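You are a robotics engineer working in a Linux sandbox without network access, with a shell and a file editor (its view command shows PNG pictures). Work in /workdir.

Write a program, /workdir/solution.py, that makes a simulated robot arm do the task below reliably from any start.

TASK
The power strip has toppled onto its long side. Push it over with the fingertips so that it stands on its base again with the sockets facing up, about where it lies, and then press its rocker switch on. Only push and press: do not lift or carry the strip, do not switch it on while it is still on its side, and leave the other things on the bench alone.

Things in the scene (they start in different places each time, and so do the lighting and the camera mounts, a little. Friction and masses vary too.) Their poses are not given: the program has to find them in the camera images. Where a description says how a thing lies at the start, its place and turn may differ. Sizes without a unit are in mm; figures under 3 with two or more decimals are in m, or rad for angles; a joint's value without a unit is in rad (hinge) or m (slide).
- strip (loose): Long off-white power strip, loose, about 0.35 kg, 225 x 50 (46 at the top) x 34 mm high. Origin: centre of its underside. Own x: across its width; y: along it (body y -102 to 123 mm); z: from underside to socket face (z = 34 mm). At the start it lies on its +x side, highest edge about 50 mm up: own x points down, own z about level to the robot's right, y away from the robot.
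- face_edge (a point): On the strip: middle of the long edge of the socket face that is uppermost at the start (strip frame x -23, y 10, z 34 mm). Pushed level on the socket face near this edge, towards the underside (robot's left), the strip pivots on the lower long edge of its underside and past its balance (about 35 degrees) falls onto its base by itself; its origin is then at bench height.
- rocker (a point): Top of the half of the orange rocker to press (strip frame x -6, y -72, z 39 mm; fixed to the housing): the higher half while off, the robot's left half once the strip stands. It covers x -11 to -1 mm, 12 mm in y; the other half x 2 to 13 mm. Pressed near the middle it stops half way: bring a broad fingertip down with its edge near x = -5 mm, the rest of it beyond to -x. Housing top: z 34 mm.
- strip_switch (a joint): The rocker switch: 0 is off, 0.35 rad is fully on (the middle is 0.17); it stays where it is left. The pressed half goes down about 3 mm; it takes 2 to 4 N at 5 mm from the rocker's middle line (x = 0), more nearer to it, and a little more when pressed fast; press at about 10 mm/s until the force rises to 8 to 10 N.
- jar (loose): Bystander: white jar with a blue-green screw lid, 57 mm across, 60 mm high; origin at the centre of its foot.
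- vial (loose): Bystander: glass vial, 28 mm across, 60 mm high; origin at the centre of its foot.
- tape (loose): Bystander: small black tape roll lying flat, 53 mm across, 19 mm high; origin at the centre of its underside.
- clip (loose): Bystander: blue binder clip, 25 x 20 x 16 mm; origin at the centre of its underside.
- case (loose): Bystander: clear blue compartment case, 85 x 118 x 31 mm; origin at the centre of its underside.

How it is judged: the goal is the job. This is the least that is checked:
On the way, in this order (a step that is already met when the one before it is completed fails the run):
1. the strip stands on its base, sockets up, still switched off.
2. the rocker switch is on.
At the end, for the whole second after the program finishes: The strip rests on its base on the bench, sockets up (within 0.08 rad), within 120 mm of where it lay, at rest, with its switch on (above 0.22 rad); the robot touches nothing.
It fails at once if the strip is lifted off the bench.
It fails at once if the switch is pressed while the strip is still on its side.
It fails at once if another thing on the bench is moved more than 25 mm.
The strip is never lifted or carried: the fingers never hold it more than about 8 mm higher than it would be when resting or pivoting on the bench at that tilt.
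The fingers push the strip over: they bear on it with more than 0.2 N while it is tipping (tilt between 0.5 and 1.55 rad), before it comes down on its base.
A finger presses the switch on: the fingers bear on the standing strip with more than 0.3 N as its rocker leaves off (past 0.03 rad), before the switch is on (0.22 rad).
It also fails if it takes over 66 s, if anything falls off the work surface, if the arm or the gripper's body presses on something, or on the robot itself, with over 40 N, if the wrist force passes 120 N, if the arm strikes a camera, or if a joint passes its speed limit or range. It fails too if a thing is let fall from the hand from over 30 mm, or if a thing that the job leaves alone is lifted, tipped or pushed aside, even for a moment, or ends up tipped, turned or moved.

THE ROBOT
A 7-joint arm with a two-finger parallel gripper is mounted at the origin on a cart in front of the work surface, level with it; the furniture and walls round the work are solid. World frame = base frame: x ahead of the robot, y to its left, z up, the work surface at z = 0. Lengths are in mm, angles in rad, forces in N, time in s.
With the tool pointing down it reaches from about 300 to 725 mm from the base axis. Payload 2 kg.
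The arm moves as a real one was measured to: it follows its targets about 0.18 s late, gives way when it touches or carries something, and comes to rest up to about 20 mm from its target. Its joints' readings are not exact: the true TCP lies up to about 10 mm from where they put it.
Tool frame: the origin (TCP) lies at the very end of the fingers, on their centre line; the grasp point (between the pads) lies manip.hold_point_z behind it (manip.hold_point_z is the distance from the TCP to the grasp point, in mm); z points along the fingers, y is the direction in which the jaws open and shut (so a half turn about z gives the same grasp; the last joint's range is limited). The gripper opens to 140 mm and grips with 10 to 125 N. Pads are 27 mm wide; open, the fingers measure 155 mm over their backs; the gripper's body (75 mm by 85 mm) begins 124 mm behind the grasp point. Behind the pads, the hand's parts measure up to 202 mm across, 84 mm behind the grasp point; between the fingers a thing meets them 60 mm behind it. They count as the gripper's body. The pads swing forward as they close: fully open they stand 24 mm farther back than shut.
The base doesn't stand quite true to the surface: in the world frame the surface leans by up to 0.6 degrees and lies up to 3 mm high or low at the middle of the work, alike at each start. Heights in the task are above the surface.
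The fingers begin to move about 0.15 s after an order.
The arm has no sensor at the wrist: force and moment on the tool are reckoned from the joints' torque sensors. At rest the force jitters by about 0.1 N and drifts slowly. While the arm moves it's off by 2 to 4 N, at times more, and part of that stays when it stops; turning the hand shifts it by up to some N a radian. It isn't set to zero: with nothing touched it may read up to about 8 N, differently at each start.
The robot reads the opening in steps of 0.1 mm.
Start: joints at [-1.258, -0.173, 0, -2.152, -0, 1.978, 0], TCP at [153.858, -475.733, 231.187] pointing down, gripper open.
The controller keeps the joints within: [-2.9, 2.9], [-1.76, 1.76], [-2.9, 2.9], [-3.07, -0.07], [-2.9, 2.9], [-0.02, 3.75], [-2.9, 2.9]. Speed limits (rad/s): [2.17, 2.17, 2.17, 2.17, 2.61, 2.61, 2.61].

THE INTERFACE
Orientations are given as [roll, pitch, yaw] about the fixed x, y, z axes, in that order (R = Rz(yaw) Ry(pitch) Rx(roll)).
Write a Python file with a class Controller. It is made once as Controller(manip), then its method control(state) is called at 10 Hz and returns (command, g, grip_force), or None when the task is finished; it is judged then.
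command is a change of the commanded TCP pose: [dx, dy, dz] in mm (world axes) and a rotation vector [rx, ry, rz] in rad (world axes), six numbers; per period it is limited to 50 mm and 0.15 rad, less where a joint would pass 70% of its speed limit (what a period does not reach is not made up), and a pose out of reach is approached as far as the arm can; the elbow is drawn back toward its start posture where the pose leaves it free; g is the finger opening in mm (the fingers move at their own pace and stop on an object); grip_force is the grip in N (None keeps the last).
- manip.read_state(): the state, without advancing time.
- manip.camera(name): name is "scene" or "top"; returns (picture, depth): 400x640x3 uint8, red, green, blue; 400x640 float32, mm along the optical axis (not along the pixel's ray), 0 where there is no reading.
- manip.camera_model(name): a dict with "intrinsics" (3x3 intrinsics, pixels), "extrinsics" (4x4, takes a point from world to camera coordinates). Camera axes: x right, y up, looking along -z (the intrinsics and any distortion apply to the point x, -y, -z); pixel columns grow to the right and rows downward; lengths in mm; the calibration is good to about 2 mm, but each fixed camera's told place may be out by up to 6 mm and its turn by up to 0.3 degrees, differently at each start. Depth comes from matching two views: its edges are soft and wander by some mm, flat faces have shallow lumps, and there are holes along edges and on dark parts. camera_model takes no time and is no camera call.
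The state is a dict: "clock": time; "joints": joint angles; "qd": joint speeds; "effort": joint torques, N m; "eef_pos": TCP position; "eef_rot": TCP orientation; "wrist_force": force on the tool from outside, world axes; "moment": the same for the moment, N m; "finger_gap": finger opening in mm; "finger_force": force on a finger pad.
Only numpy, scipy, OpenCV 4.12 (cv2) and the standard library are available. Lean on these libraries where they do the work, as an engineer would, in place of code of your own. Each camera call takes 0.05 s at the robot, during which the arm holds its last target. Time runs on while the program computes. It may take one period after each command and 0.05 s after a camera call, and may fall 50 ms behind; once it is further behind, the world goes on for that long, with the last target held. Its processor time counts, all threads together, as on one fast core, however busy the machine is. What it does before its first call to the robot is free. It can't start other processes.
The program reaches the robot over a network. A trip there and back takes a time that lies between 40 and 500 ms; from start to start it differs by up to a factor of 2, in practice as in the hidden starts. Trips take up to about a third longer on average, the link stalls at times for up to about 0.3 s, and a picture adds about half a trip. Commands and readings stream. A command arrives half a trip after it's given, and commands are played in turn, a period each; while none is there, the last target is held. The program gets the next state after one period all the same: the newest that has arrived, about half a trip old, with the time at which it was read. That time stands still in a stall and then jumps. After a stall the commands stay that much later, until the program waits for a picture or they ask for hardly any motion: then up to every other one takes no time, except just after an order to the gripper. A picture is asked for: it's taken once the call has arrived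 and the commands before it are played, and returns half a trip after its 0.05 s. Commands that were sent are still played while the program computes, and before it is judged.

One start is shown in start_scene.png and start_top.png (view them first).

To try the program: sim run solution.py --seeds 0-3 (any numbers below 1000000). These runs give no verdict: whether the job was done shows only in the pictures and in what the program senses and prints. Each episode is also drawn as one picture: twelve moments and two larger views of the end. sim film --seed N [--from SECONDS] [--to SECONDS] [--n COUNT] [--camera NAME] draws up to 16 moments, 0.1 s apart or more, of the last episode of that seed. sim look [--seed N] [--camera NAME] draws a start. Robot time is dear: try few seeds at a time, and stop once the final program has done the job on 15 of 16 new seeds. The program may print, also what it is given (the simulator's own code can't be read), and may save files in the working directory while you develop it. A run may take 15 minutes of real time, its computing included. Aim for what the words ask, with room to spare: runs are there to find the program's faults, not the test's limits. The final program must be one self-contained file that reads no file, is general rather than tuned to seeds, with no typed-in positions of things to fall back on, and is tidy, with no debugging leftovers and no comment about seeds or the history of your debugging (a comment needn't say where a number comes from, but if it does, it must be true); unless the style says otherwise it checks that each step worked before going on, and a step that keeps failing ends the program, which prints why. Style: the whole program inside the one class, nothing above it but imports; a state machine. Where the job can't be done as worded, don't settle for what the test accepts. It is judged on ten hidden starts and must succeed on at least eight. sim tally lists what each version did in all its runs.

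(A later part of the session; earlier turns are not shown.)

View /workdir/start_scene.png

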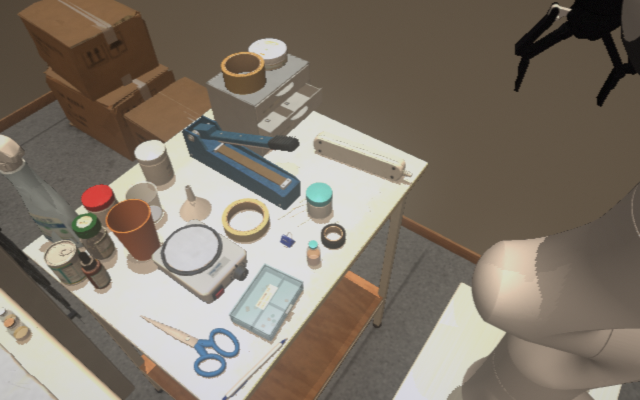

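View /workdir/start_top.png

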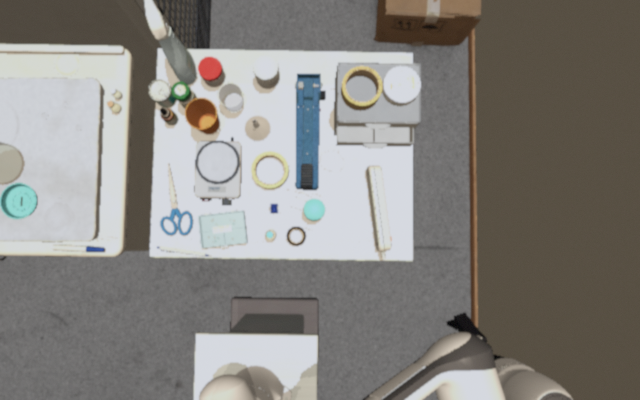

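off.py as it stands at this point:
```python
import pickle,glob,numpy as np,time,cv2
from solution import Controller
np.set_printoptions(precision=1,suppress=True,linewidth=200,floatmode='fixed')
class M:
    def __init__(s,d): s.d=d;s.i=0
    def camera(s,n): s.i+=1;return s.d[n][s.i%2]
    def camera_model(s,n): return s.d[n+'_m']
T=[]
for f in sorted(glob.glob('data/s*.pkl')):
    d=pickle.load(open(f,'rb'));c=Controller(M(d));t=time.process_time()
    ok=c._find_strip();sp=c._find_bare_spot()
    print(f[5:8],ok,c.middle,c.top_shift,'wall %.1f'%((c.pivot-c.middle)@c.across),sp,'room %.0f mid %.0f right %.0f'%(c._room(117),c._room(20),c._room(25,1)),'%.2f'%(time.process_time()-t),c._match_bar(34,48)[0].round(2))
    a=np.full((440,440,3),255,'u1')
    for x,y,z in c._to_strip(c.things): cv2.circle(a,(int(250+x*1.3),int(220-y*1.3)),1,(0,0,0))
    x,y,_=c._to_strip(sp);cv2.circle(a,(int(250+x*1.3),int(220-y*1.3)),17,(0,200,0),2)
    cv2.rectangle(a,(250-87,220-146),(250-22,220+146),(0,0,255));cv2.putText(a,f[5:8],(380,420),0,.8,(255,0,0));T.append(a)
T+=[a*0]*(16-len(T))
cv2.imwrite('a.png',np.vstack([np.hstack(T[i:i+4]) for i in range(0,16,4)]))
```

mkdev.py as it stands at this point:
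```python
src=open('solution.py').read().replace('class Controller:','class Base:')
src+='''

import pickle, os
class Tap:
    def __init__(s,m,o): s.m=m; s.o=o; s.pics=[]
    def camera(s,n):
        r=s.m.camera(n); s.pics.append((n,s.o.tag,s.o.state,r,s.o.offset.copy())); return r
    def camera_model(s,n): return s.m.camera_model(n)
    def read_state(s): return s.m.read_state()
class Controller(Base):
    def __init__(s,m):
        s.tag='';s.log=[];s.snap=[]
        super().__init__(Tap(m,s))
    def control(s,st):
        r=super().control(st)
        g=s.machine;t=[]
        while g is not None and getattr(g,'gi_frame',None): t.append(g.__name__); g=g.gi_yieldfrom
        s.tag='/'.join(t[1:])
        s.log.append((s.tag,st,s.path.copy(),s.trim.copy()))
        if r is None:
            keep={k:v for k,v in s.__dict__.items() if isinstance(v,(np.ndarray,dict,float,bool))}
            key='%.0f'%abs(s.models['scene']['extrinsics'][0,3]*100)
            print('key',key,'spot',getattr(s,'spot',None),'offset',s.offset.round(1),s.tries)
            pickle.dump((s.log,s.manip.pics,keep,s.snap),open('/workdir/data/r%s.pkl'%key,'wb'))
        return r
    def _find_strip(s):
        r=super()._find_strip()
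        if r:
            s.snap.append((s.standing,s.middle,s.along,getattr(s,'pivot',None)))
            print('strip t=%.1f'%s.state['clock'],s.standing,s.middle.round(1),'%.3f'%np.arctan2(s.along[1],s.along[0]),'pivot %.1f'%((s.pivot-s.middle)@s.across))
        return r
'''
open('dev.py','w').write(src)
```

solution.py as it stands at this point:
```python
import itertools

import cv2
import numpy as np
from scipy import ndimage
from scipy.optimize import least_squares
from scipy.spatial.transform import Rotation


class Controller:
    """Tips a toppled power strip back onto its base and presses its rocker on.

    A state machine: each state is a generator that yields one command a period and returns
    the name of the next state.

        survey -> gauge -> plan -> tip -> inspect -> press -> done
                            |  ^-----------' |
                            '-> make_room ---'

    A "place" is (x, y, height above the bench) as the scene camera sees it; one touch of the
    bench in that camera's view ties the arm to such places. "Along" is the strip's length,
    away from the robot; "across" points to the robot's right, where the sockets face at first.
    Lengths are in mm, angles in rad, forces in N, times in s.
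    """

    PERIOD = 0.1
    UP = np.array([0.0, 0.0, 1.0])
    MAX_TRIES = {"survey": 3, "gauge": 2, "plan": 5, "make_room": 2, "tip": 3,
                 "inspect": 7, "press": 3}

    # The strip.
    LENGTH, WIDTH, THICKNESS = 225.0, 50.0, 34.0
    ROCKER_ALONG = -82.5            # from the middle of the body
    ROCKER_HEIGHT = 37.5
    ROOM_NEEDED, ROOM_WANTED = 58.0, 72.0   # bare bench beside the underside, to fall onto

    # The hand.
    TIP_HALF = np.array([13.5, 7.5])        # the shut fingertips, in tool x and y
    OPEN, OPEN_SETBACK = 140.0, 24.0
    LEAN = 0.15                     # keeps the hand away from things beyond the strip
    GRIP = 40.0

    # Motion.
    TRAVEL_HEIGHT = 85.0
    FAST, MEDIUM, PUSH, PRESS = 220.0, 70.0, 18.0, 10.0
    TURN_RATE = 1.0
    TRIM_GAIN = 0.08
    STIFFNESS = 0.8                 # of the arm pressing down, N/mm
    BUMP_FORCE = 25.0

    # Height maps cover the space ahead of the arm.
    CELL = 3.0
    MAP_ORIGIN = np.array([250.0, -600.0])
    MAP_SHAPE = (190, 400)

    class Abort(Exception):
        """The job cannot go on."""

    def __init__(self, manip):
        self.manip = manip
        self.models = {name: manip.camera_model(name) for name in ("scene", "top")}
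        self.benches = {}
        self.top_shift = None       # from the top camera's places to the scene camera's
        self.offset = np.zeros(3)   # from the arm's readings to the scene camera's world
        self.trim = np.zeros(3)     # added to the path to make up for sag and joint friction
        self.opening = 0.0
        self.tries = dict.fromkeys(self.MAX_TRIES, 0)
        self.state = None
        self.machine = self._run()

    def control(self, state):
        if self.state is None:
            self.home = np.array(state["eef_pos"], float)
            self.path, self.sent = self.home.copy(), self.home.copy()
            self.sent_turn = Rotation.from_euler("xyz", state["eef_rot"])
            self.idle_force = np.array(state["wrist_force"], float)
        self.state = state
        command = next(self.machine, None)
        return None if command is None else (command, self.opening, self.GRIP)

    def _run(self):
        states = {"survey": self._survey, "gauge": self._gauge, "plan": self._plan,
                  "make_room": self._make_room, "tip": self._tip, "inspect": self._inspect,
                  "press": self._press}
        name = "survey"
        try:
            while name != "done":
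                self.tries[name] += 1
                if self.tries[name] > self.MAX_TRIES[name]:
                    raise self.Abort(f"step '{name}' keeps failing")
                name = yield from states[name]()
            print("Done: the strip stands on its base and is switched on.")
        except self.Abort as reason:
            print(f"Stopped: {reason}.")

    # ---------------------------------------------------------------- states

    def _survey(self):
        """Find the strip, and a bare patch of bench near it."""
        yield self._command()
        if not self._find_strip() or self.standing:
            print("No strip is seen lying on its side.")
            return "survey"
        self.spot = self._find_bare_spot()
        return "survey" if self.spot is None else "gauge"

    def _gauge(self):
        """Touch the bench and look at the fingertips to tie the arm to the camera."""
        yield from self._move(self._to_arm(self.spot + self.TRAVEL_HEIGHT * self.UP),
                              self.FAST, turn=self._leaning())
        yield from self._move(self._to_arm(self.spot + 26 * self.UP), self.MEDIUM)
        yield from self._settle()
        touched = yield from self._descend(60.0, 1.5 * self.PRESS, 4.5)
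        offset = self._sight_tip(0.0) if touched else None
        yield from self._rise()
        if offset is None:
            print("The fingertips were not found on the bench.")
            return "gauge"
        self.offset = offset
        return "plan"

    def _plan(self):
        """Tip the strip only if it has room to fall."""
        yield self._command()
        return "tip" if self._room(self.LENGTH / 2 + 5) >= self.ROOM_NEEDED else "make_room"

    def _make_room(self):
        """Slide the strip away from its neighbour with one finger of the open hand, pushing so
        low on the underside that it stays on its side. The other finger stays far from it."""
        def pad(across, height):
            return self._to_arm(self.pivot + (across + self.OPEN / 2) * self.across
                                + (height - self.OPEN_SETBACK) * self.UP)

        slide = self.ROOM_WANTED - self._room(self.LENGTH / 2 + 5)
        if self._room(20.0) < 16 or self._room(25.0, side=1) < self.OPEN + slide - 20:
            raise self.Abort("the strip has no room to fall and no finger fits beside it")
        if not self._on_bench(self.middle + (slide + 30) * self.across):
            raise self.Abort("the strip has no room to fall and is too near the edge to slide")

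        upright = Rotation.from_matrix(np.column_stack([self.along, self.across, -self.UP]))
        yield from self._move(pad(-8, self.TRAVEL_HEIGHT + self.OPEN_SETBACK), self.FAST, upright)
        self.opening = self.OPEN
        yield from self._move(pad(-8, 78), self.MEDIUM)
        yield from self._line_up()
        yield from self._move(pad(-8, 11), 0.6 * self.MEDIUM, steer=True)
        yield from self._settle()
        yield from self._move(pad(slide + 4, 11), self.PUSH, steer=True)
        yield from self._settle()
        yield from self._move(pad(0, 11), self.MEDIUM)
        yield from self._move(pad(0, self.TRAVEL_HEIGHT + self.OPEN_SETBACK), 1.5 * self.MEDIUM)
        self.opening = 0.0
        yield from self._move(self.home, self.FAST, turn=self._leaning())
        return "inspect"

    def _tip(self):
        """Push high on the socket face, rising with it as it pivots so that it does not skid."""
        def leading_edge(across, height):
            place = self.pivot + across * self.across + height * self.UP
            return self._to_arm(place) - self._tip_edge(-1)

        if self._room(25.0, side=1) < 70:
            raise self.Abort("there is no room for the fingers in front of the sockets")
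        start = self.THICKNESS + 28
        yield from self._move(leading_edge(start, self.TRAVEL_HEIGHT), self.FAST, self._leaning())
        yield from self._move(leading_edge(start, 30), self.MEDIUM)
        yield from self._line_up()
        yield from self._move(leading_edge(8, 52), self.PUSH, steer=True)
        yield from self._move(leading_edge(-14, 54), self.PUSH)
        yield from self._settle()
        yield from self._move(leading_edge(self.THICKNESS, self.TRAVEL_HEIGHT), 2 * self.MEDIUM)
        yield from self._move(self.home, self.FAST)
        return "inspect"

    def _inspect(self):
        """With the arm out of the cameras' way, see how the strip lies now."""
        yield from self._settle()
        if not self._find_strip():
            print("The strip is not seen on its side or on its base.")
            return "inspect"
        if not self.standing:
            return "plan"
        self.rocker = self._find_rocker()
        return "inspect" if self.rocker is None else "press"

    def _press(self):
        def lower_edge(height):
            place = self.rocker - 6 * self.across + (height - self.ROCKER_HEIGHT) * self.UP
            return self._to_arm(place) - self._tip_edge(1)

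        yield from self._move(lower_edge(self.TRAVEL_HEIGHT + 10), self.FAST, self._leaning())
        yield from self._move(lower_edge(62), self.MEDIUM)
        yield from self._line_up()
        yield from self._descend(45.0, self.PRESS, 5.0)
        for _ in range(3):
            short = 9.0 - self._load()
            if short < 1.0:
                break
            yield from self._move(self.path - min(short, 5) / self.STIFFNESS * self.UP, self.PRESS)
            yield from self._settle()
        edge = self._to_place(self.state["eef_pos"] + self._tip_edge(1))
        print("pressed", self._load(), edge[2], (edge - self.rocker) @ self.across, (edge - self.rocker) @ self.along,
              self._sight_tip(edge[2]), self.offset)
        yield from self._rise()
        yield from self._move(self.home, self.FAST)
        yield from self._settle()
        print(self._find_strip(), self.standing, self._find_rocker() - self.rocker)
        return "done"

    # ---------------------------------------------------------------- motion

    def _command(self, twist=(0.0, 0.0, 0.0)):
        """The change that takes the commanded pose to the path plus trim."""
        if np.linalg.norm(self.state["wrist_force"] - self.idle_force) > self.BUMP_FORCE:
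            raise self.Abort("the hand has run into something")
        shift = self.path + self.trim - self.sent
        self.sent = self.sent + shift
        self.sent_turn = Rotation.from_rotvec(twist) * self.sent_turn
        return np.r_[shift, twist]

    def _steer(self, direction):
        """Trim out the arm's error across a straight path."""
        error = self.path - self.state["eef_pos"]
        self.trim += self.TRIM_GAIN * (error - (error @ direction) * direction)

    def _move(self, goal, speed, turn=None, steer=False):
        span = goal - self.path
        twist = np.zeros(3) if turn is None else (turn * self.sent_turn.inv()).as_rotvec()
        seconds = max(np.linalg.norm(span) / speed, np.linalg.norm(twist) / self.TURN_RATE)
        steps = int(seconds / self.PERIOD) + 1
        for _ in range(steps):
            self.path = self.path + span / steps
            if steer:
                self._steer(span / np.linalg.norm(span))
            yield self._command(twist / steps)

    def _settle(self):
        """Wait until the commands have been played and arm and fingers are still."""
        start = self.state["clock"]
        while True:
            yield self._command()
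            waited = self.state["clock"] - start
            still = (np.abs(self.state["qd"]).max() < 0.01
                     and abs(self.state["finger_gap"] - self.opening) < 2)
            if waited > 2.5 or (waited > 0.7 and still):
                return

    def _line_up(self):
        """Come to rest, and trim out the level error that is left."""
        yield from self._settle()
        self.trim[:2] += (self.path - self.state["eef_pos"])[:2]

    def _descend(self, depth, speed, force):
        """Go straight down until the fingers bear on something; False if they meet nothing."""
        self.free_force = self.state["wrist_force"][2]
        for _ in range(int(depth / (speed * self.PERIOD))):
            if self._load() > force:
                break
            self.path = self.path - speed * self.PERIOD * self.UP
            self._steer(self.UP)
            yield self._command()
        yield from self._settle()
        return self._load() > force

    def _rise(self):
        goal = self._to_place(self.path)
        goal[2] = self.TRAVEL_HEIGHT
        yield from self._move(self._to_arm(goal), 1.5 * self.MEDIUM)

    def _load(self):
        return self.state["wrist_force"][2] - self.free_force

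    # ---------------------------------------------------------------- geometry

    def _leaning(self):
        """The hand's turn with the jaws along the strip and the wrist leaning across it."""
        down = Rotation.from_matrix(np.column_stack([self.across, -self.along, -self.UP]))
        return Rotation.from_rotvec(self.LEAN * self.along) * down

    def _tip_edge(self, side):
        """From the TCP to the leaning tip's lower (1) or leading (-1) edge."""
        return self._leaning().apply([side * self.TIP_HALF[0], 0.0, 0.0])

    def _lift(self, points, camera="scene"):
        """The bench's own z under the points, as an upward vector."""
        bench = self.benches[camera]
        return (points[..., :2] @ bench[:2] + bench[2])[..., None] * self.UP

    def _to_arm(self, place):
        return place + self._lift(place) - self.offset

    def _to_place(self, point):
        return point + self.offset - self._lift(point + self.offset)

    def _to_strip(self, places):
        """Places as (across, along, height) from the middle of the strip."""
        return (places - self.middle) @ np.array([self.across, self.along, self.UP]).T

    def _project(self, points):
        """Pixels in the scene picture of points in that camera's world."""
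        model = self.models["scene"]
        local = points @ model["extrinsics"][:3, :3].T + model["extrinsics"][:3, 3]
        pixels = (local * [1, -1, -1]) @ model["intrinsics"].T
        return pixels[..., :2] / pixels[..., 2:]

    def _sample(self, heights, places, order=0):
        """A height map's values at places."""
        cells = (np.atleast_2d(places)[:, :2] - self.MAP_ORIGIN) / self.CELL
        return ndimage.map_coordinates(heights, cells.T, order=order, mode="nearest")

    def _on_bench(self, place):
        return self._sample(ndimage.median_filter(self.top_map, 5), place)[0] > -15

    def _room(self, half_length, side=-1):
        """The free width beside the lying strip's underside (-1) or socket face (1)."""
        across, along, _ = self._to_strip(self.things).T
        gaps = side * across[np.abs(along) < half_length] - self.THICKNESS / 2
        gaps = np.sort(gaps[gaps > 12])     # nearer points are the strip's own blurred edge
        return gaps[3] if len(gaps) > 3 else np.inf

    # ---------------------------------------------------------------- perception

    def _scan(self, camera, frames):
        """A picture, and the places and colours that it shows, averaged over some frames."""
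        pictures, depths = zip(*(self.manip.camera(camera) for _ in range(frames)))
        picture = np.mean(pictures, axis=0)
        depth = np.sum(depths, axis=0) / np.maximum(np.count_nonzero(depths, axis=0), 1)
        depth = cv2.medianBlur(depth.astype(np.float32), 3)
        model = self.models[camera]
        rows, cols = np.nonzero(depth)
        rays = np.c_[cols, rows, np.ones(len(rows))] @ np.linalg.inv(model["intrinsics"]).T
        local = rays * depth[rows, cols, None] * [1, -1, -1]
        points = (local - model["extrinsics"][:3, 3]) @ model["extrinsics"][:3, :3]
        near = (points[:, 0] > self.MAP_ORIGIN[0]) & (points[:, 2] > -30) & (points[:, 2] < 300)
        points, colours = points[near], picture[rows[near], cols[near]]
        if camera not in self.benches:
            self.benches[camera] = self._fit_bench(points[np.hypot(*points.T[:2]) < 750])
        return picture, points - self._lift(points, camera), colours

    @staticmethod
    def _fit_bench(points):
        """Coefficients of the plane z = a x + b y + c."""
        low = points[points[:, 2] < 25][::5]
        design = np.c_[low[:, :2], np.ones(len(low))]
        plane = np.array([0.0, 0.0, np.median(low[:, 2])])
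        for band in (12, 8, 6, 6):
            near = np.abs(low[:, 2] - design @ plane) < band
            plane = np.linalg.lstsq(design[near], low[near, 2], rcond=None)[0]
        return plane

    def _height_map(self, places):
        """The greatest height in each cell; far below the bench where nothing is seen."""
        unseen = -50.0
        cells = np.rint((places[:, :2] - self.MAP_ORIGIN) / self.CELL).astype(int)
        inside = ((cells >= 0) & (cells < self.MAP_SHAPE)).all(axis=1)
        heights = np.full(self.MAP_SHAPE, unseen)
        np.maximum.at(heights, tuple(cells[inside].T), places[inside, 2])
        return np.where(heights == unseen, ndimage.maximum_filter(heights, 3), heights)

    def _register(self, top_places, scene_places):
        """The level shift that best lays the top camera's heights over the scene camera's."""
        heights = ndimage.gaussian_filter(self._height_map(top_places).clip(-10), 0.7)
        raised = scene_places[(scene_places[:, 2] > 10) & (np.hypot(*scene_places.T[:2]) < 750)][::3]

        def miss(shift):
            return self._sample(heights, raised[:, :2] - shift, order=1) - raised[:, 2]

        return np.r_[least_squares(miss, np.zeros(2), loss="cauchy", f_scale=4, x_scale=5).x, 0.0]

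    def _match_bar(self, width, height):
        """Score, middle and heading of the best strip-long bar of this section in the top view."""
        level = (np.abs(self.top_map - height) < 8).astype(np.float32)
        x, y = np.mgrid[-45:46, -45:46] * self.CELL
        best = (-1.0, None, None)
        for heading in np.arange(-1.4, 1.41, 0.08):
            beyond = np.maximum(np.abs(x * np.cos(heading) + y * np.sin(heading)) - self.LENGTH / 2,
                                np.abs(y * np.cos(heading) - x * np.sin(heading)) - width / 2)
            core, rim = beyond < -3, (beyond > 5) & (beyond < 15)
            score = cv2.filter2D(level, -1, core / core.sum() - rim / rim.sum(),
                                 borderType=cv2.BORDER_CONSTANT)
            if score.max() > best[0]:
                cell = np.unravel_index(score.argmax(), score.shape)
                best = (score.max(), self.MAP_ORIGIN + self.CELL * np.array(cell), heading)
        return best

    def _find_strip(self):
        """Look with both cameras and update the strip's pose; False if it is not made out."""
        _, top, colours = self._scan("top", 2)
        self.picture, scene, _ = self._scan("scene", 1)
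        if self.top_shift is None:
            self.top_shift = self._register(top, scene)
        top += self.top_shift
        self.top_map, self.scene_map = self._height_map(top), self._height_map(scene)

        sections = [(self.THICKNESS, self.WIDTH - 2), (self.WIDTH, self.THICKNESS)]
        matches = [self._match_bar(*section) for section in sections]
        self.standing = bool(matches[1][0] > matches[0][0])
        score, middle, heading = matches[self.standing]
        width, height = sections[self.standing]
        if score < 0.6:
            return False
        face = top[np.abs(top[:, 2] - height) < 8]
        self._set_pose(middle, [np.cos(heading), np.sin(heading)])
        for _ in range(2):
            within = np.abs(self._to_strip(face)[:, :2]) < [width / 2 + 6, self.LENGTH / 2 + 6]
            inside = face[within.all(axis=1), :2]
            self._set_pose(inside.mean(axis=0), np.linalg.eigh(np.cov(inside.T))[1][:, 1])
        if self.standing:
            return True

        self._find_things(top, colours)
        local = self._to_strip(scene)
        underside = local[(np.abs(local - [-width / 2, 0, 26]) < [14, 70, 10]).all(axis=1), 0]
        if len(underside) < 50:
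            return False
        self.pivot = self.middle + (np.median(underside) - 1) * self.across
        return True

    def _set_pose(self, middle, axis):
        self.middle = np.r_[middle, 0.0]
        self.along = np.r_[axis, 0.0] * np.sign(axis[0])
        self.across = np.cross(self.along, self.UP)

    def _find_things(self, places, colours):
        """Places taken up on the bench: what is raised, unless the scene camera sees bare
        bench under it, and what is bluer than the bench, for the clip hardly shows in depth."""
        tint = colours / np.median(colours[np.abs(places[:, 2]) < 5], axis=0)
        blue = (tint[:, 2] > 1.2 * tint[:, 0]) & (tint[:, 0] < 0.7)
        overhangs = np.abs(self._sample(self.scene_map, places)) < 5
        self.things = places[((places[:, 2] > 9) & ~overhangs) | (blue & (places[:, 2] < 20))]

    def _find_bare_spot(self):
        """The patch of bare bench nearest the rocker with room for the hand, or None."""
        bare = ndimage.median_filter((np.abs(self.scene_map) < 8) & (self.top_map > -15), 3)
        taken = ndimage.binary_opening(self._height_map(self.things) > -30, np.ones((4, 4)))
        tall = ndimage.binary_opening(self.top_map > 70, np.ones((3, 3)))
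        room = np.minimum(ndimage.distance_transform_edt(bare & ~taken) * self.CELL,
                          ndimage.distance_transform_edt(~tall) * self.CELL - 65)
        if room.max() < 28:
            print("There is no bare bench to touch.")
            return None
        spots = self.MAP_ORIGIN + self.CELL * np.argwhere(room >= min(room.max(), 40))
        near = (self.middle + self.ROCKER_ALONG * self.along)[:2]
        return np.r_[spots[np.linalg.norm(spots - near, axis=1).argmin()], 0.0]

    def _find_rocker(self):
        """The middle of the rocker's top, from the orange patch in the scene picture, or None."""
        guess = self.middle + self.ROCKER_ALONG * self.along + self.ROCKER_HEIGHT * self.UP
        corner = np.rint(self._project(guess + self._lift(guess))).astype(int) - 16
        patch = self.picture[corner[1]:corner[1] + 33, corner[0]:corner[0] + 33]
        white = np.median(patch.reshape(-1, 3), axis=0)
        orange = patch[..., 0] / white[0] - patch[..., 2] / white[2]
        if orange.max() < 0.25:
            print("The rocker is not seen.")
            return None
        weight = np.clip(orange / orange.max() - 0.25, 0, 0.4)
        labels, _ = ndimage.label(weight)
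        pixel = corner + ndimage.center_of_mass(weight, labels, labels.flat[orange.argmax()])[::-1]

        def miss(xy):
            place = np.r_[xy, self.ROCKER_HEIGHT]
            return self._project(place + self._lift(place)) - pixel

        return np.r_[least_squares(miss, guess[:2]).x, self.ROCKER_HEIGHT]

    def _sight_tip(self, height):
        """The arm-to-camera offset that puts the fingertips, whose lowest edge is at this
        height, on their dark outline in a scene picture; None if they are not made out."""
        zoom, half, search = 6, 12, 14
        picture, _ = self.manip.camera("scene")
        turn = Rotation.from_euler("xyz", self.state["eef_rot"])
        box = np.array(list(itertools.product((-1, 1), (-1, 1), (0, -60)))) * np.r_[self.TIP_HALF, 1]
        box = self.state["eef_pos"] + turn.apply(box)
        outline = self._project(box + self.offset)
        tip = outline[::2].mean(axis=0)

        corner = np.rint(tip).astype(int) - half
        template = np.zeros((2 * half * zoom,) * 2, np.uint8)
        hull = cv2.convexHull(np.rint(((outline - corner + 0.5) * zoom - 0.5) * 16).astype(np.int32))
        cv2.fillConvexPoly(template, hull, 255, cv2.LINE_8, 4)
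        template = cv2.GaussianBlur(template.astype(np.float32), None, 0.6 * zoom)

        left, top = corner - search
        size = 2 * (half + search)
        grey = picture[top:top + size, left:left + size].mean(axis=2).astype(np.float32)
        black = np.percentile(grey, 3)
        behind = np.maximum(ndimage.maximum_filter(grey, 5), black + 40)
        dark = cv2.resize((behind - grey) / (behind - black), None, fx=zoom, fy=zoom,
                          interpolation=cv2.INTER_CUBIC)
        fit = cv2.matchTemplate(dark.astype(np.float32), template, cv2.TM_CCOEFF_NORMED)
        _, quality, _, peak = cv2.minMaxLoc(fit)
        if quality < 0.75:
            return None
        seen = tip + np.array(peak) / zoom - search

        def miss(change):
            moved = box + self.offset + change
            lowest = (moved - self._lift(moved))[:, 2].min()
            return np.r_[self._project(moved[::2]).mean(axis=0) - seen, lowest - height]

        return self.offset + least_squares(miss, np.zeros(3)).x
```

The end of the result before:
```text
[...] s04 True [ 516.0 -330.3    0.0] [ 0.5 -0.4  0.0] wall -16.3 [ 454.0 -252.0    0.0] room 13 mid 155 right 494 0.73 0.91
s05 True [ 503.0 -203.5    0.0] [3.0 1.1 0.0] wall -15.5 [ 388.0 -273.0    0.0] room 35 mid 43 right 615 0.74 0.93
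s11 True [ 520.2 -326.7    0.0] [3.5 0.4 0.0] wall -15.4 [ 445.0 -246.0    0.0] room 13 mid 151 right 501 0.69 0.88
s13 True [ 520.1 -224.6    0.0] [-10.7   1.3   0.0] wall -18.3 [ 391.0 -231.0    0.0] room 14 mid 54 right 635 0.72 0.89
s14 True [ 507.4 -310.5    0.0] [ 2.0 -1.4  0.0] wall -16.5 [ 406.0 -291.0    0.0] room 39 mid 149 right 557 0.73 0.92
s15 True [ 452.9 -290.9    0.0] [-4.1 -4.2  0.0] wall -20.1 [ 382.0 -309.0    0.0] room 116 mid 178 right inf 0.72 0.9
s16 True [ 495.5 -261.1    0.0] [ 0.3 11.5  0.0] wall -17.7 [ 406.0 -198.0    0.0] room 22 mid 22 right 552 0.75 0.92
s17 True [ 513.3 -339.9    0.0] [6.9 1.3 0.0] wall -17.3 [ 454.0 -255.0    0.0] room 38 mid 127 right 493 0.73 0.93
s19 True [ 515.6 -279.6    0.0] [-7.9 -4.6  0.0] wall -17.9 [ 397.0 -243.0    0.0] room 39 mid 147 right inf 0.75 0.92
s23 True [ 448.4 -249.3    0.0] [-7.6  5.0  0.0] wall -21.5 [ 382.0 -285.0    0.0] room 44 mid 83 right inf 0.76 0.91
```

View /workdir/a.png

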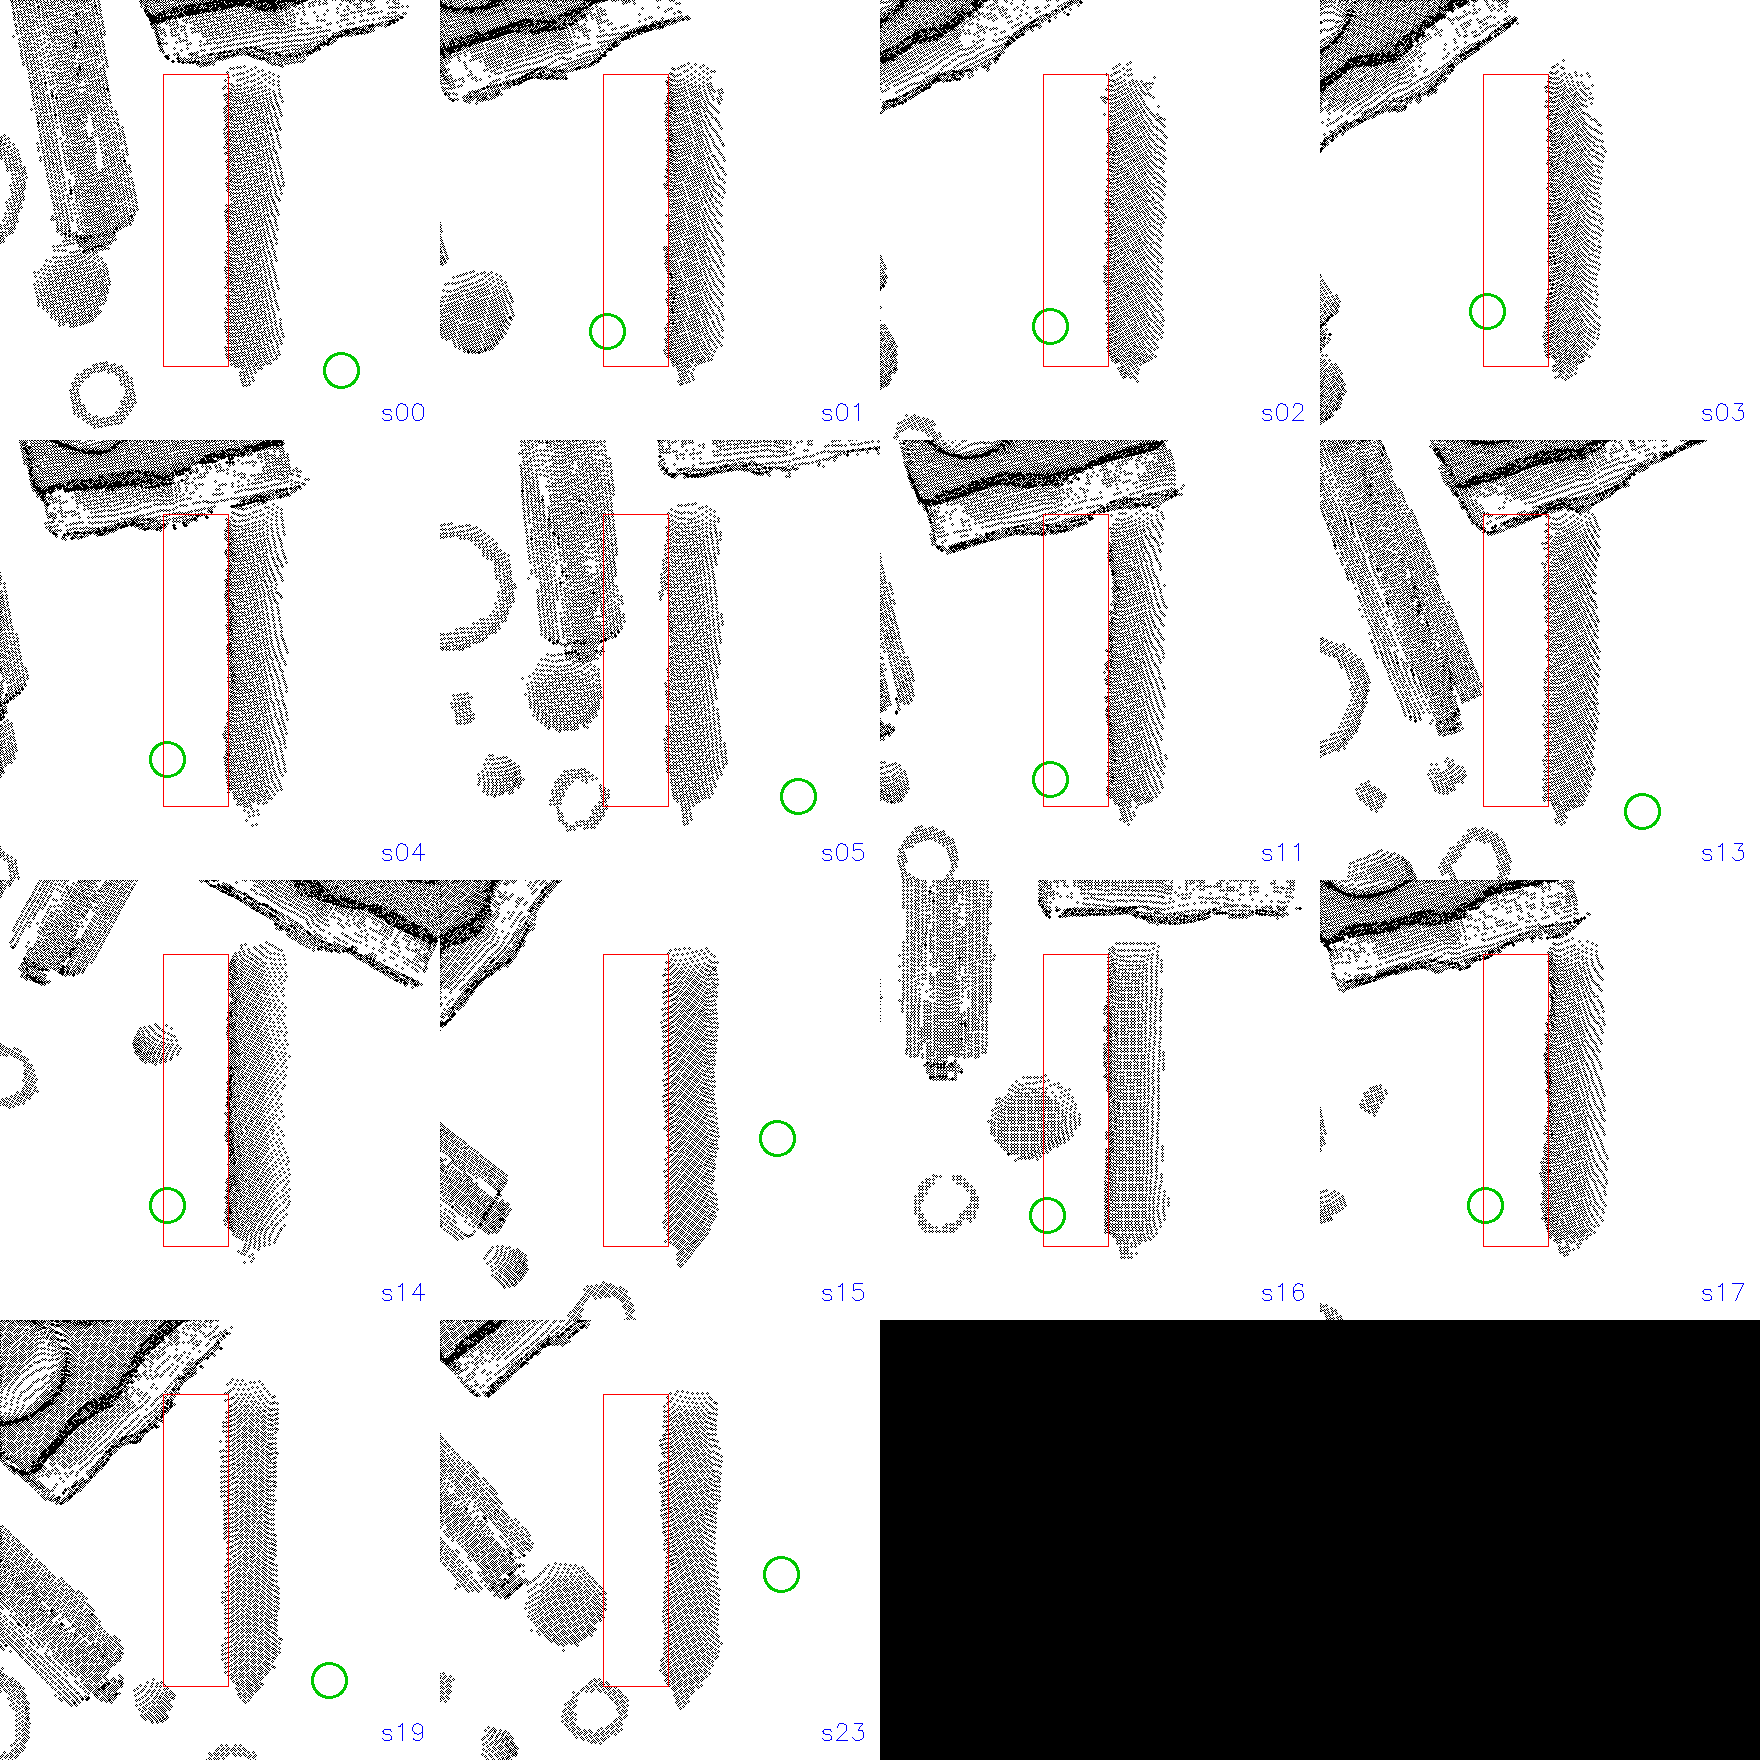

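```bash
cd /workdir; python3 - <<'E'
s=open('solution.py').read()
def rep(a,b):
    global s
    assert a in s,a
    s=s.replace(a,b)
rep('''        return "tip" if self._room(self.LENGTH / 2 + 5) >= self.ROOM_NEEDED else "make_room"''','''        return "tip" if self._room_to_fall() >= self.ROOM_NEEDED else "make_room"''')
rep("self.ROOM_WANTED - self._room(self.LENGTH / 2 + 5)","self.ROOM_WANTED - self._room_to_fall()")
rep("self._room(20.0) < 16 or self._room(25.0, side=1)","self._room(-20, 20) < 16 or self._room(-25, 25, side=1)")
rep("self._room(25.0, side=1) < 70","self._room(-25, 25, side=1) < 70")
rep('''    def _room(self, half_length, side=-1):
        """The free width beside the lying strip's underside (-1) or socket face (1)."""
''','''    def _room(self, near, far, side=-1):
        """The free width beside a stretch of the lying strip's underside (-1) or face (1)."""
''')
rep("across[np.abs(along) < half_length]","across[(along > near) & (along < far)]")
rep('''        return gaps[3] if len(gaps) > 3 else np.inf
''','''        return gaps[3] if len(gaps) > 3 else np.inf

    def _room_to_fall(self):
        """The room for the body, or for the cord's stub, which lands less far out."""
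        end = self.LENGTH / 2
        return min(self._room(-end - 8, end + 5), self._room(-end - 30, -end) + 18)
''')
rep("self._find_things(top, colours)","self._find_things(top, colours, scene)")
rep('''    def _find_things(self, places, colours):
        """Places taken up on the bench: what is raised, unless the scene camera sees bare
        bench under it, and what is bluer than the bench, for the clip hardly shows in depth."""
''','''    def _find_things(self, places, colours, scene):
        """Places taken up on the bench: what is raised, unless it is high and the scene camera
        sees bench under it, and what is bluer than the bench, as the clip hardly shows in depth."""
''')
rep('''        overhangs = np.abs(self._sample(self.scene_map, places)) < 5
''','''        bench_seen = self._sample(self._height_map(scene[scene[:, 2] < 8]), places) > -15
        overhangs = bench_seen & (self._sample(ndimage.maximum_filter(self.top_map, 11), places) > 80)
''')
open('solution.py','w').write(s)
E
sed -i 's/c._room(117),c._room(20),c._room(25,1)/c._room_to_fall(),c._room(-20,20),c._room(-25,25,1)/' off.py; python3 off.py
```

View /workdir/a.png

```text
s00 True [ 515.4 -239.1    0.0] [2.3 7.4 0.0] wall -16.7 [ 388.0 -285.0    0.0] room 71 mid 71 right 586 0.75 0.93
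s01 True [ 497.9 -341.3    0.0] [ 6.0 -6.0  0.0] wall -16.8 [ 439.0 -252.0    0.0] room 86 mid 175 right 506 0.74 0.96
s02 True [ 473.1 -333.8    0.0] [-6.6  3.3  0.0] wall -15.7 [ 439.0 -243.0    0.0] room 123 mid 181 right inf 0.75 0.94
s03 True [ 485.2 -343.0    0.0] [-10.3  -0.9   0.0] wall -17.9 [ 460.0 -252.0    0.0] room 108 mid 195 right inf 0.73 0.89
s04 True [ 516.0 -330.3    0.0] [ 0.5 -0.4  0.0] wall -16.3 [ 454.0 -252.0    0.0] room 52 mid 155 right 494 0.73 0.91
s05 True [ 503.0 -203.5    0.0] [3.0 1.1 0.0] wall -15.5 [ 388.0 -273.0    0.0] room 35 mid 43 right 615 0.74 0.93
s11 True [ 520.2 -326.7    0.0] [3.5 0.4 0.0] wall -15.4 [ 445.0 -246.0    0.0] room 48 mid 151 right 501 0.73 0.88
s13 True [ 520.1 -224.6    0.0] [-10.7   1.3   0.0] wall -18.3 [ 391.0 -231.0    0.0] room 43 mid 55 right 635 0.74 0.89
s14 True [ 507.4 -310.5    0.0] [ 2.0 -1.4  0.0] wall -16.5 [ 406.0 -291.0    0.0] room 39 mid 149 right 557 0.73 0.92
s15 True [ 452.9 -290.9    0.0] [-4.1 -4.2  0.0] wall -20.1 [ 382.0 -309.0    0.0] room 114 mid 178 right inf 0.75 0.9
s16 True [ 495.5 -261.1    0.0] [ 0.3 11.5  0.0] wall -17.7 [ 406.0 -198.0    0.0] room 22 mid 22 right 552 0.71 0.92
s17 True [ 513.3 -339.9    0.0] [6.9 1.3 0.0] wall -17.3 [ 454.0 -255.0    0.0] room 82 mid 127 right 493 0.72 0.93
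s19 True [ 515.6 -279.6    0.0] [-7.9 -4.6  0.0] wall -17.9 [ 397.0 -249.0    0.0] room 45 mid 147 right inf 0.74 0.92
s23 True [ 448.4 -249.3    0.0] [-7.6  5.0  0.0] wall -21.5 [ 382.0 -285.0    0.0] room 38 mid 83 right inf 0.72 0.91
```

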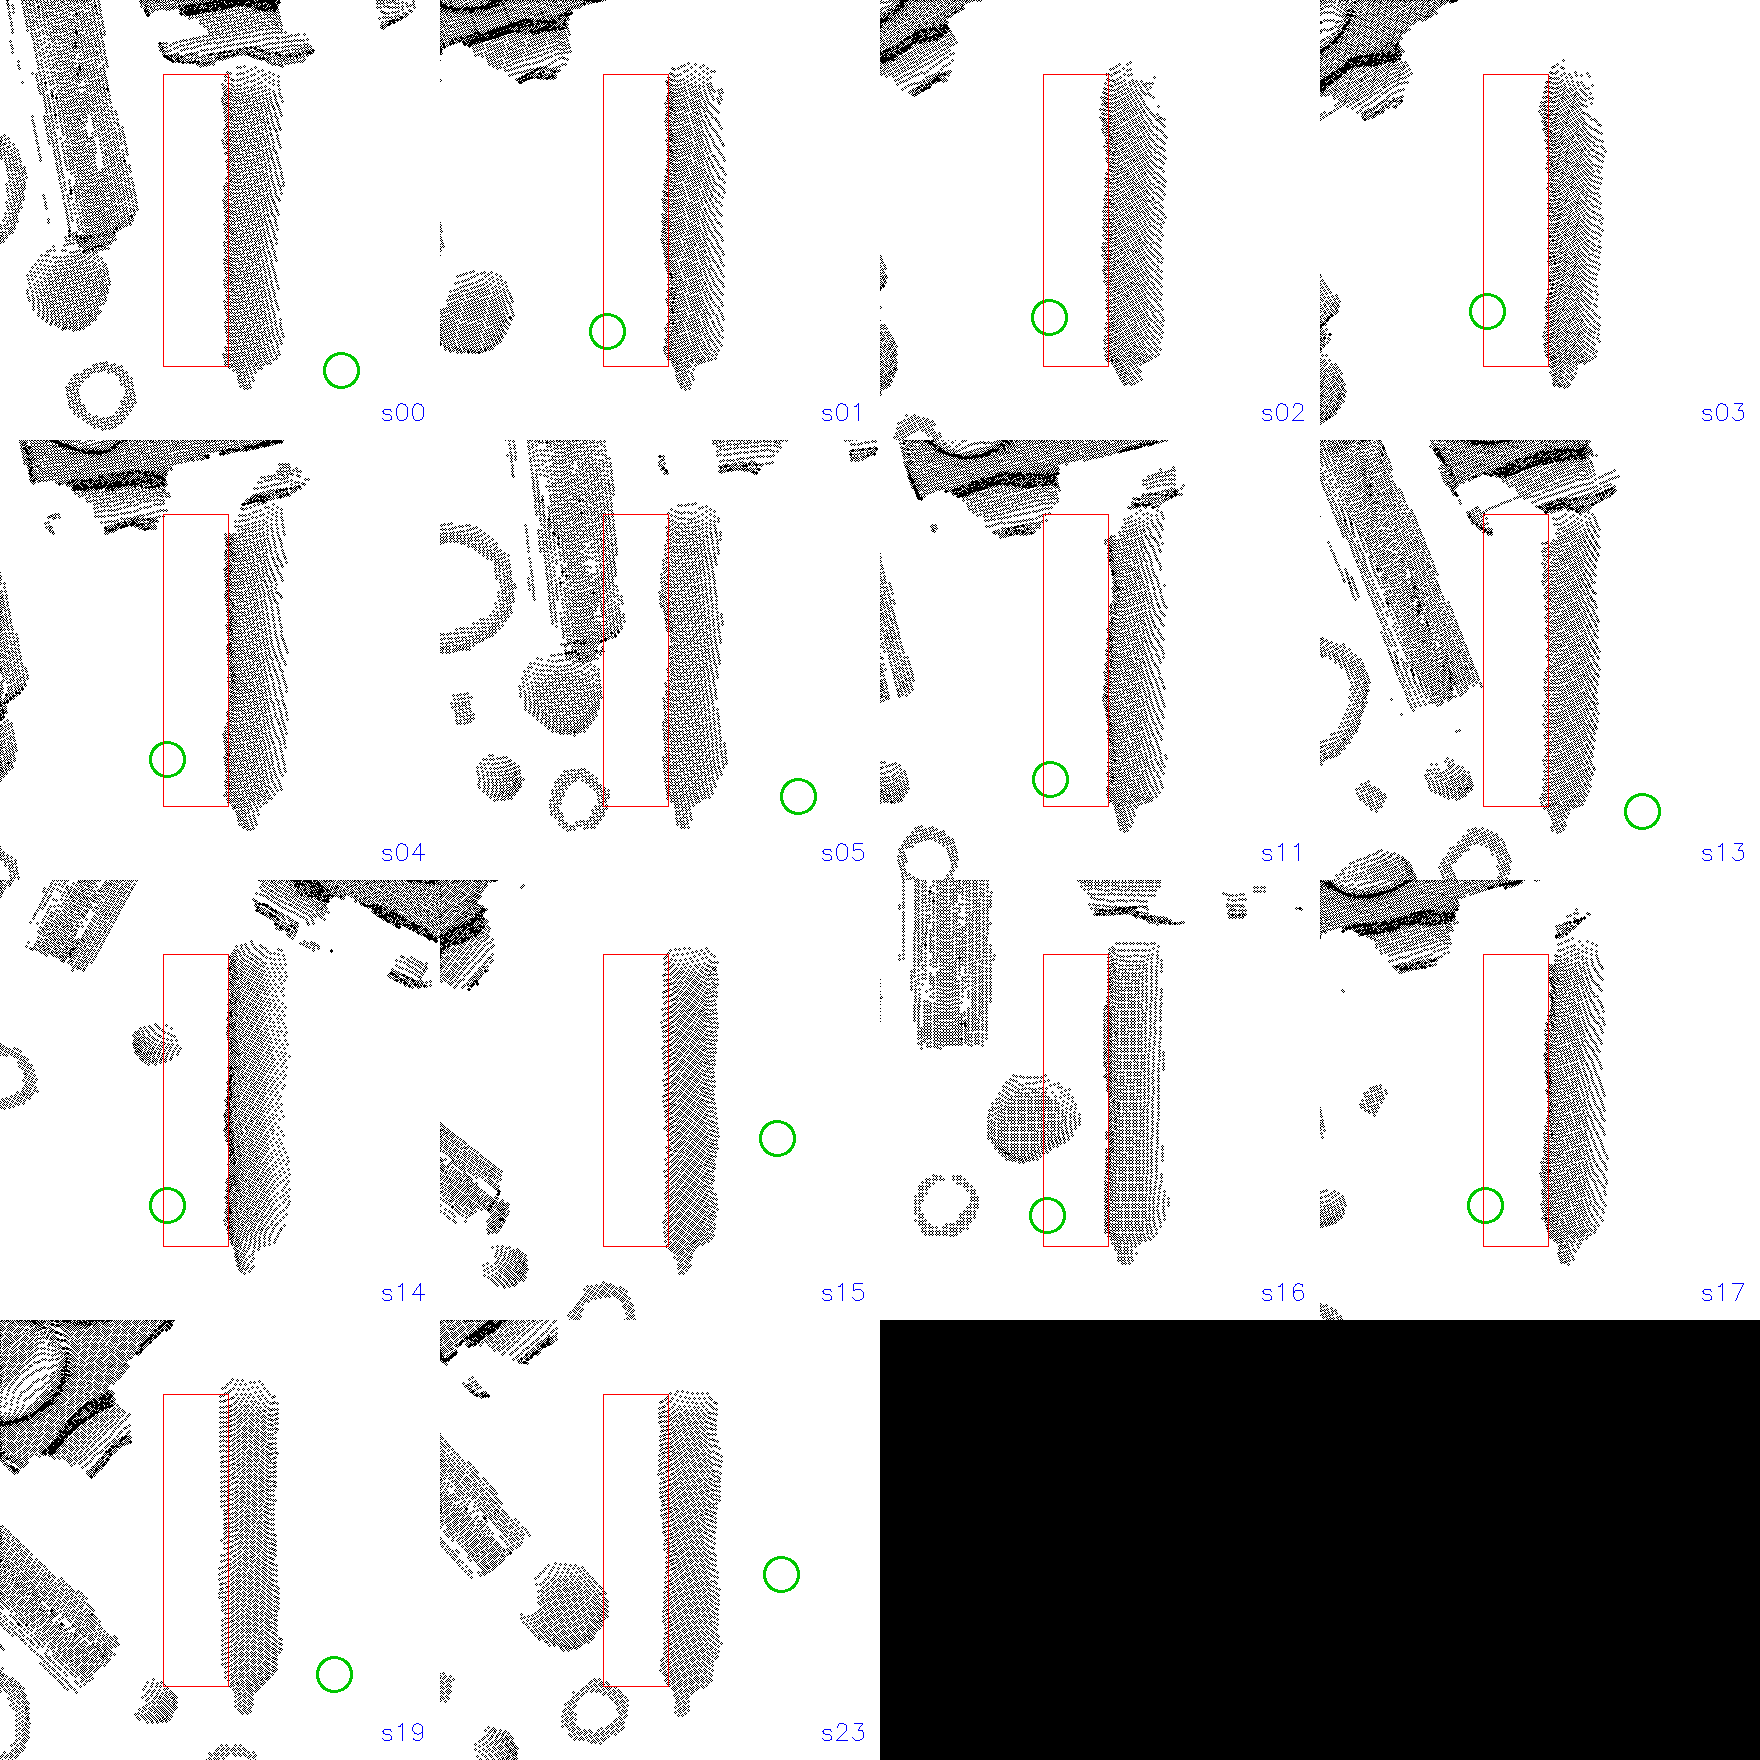

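```bash
cd /workdir; python3 - <<'E'
s=open('solution.py').read()
a=s.index('        """Places taken up on the bench');b=s.index('    def _find_bare_spot')
s=s[:a]+'''        """Places taken up on the bench: what is raised, and what is bluer than the bench, as
        the clip hardly shows in depth. High things, like an open drawer, count as overhangs
        where the scene camera sees bench under them or only the strip's far tip gets there."""
        tint = colours / np.median(colours[np.abs(places[:, 2]) < 5], axis=0)
        blue = (tint[:, 2] > 1.2 * tint[:, 0]) & (tint[:, 0] < 0.7) & (places[:, 2] < 20)
        high = self._sample(ndimage.maximum_filter(self.top_map, 11), places) > 80
        bench_seen = self._sample(self._height_map(scene[scene[:, 2] < 8]), places) > -15
        overhangs = high & (bench_seen | (self._to_strip(places)[:, 1] > self.LENGTH / 2 - 25))
        self.things = places[((places[:, 2] > 9) & ~overhangs) | blue]

'''+s[b:]
open('solution.py','w').write(s)
E
python3 off.py | cut -c1-4,100-; sed -i "s/'pivot %.1f'%((s.pivot-s.middle)@s.across))/'pivot %.1f'%((s.pivot-s.middle)@s.across), '' if s.standing else 'room %.0f'%s._room_to_fall(), 'moved %.1f %.1f'%((s.middle-s.snap[-2][1])@s.across,(s.middle-s.snap[-2][1])@s.along) if len(s.snap)>1 else '')/" mkdev.py; python3 mkdev.py; sim run dev.py --seeds 5; sim run dev.py --seeds 16
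```

```text
s00 t 586 0.76 0.93
s01  right 506 0.72 0.96
s02  right inf 0.74 0.94
s03 195 right inf 0.73 0.89
s04  right 494 0.71 0.91
s05 t 615 0.73 0.93
s11 ght 501 0.71 0.88
s13 5 right 635 0.71 0.89
s14 right 557 0.70 0.92
s15  right inf 0.75 0.9
s16 ight 552 0.73 0.92
s17 ght 493 0.73 0.93
s19 right inf 0.76 0.92
s23 ight inf 0.78 0.91
seed 5: ran (63.13 s, 0.96 s of it while the program computed)
  peaks (forces smoothed over 0.04 s; joint_speed as a share of its limit): {'wrist_N': 8.95, 'joint_speed': 0.32}
  printed:
    strip t=0.1 False [ 504.1 -203.9    0. ] -0.109 pivot -15.3 room 36 
    strip t=26.5 False [ 501.5 -237.4    0. ] -0.102 pivot -15.5 room 68 moved 33.6 0.9
    strip t=43.3 True [ 503.7 -191.     0. ] -0.113 pivot 30.9  moved -46.3 -3.1
    pressed 8.516645269774601 35.4260820848823 -7.155798870387775 0.6311199477241527 [-0.52685095  4.71391568 -1.45096775] [ 1.1509375   5.27302466 -1.62846433]
    strip t=61.1 True [ 503.8 -191.2    0. ] -0.114 pivot 30.6  moved 0.2 0.1
    True True [-0.03429125 -0.59914018  0.        ]
    Done: the strip stands on its base and is switched on.
    key 30508 spot [ 391. -276.    0.] offset [ 1.2  5.3 -1.6] {'survey': 1, 'gauge': 1, 'plan': 2, 'make_room': 1, 'tip': 1, 'inspect': 2, 'press': 1}
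seed 5 drawn, picture: /workdir/pics/film_18_5.png
1 run
seed 16: ran (59.92 s, 0.98 s of it while the program computed)
  peaks (forces smoothed over 0.04 s; joint_speed as a share of its limit): {'wrist_N': 11.02, 'joint_speed': 0.38}
  printed:
    strip t=0.1 False [ 493.4 -261.4    0. ] 0.011 pivot -17.7 room 25 
    strip t=25.9 False [ 504.1 -306.6    0. ] 0.026 pivot -17.1 room 70 moved 45.5 9.5
    strip t=42.0 True [ 501.1 -259.1    0. ] 0.035 pivot 30.5  moved -47.6 -1.3
    pressed 9.118493948729816 34.495340287140046 -5.51182072559917 2.2479937462172552 [-4.16941849 11.53740967 -3.3403648 ] [-5.1743857  11.70969348 -3.55769463]
    strip t=58.0 True [ 499.  -260.1    0. ] 0.021 pivot 29.5  moved 1.0 -2.1
    True True [ 0.00272441 -0.20469055  0.        ]
    Done: the strip stands on its base and is switched on.
    key 26876 spot [ 406. -198.    0.] offset [-5.2 11.7 -3.6] {'survey': 1, 'gauge': 1, 'plan': 2, 'make_room': 1, 'tip': 1, 'inspect': 2, 'press': 1}
seed 16 drawn, picture: /workdir/pics/film_19_16.png
1 run
```

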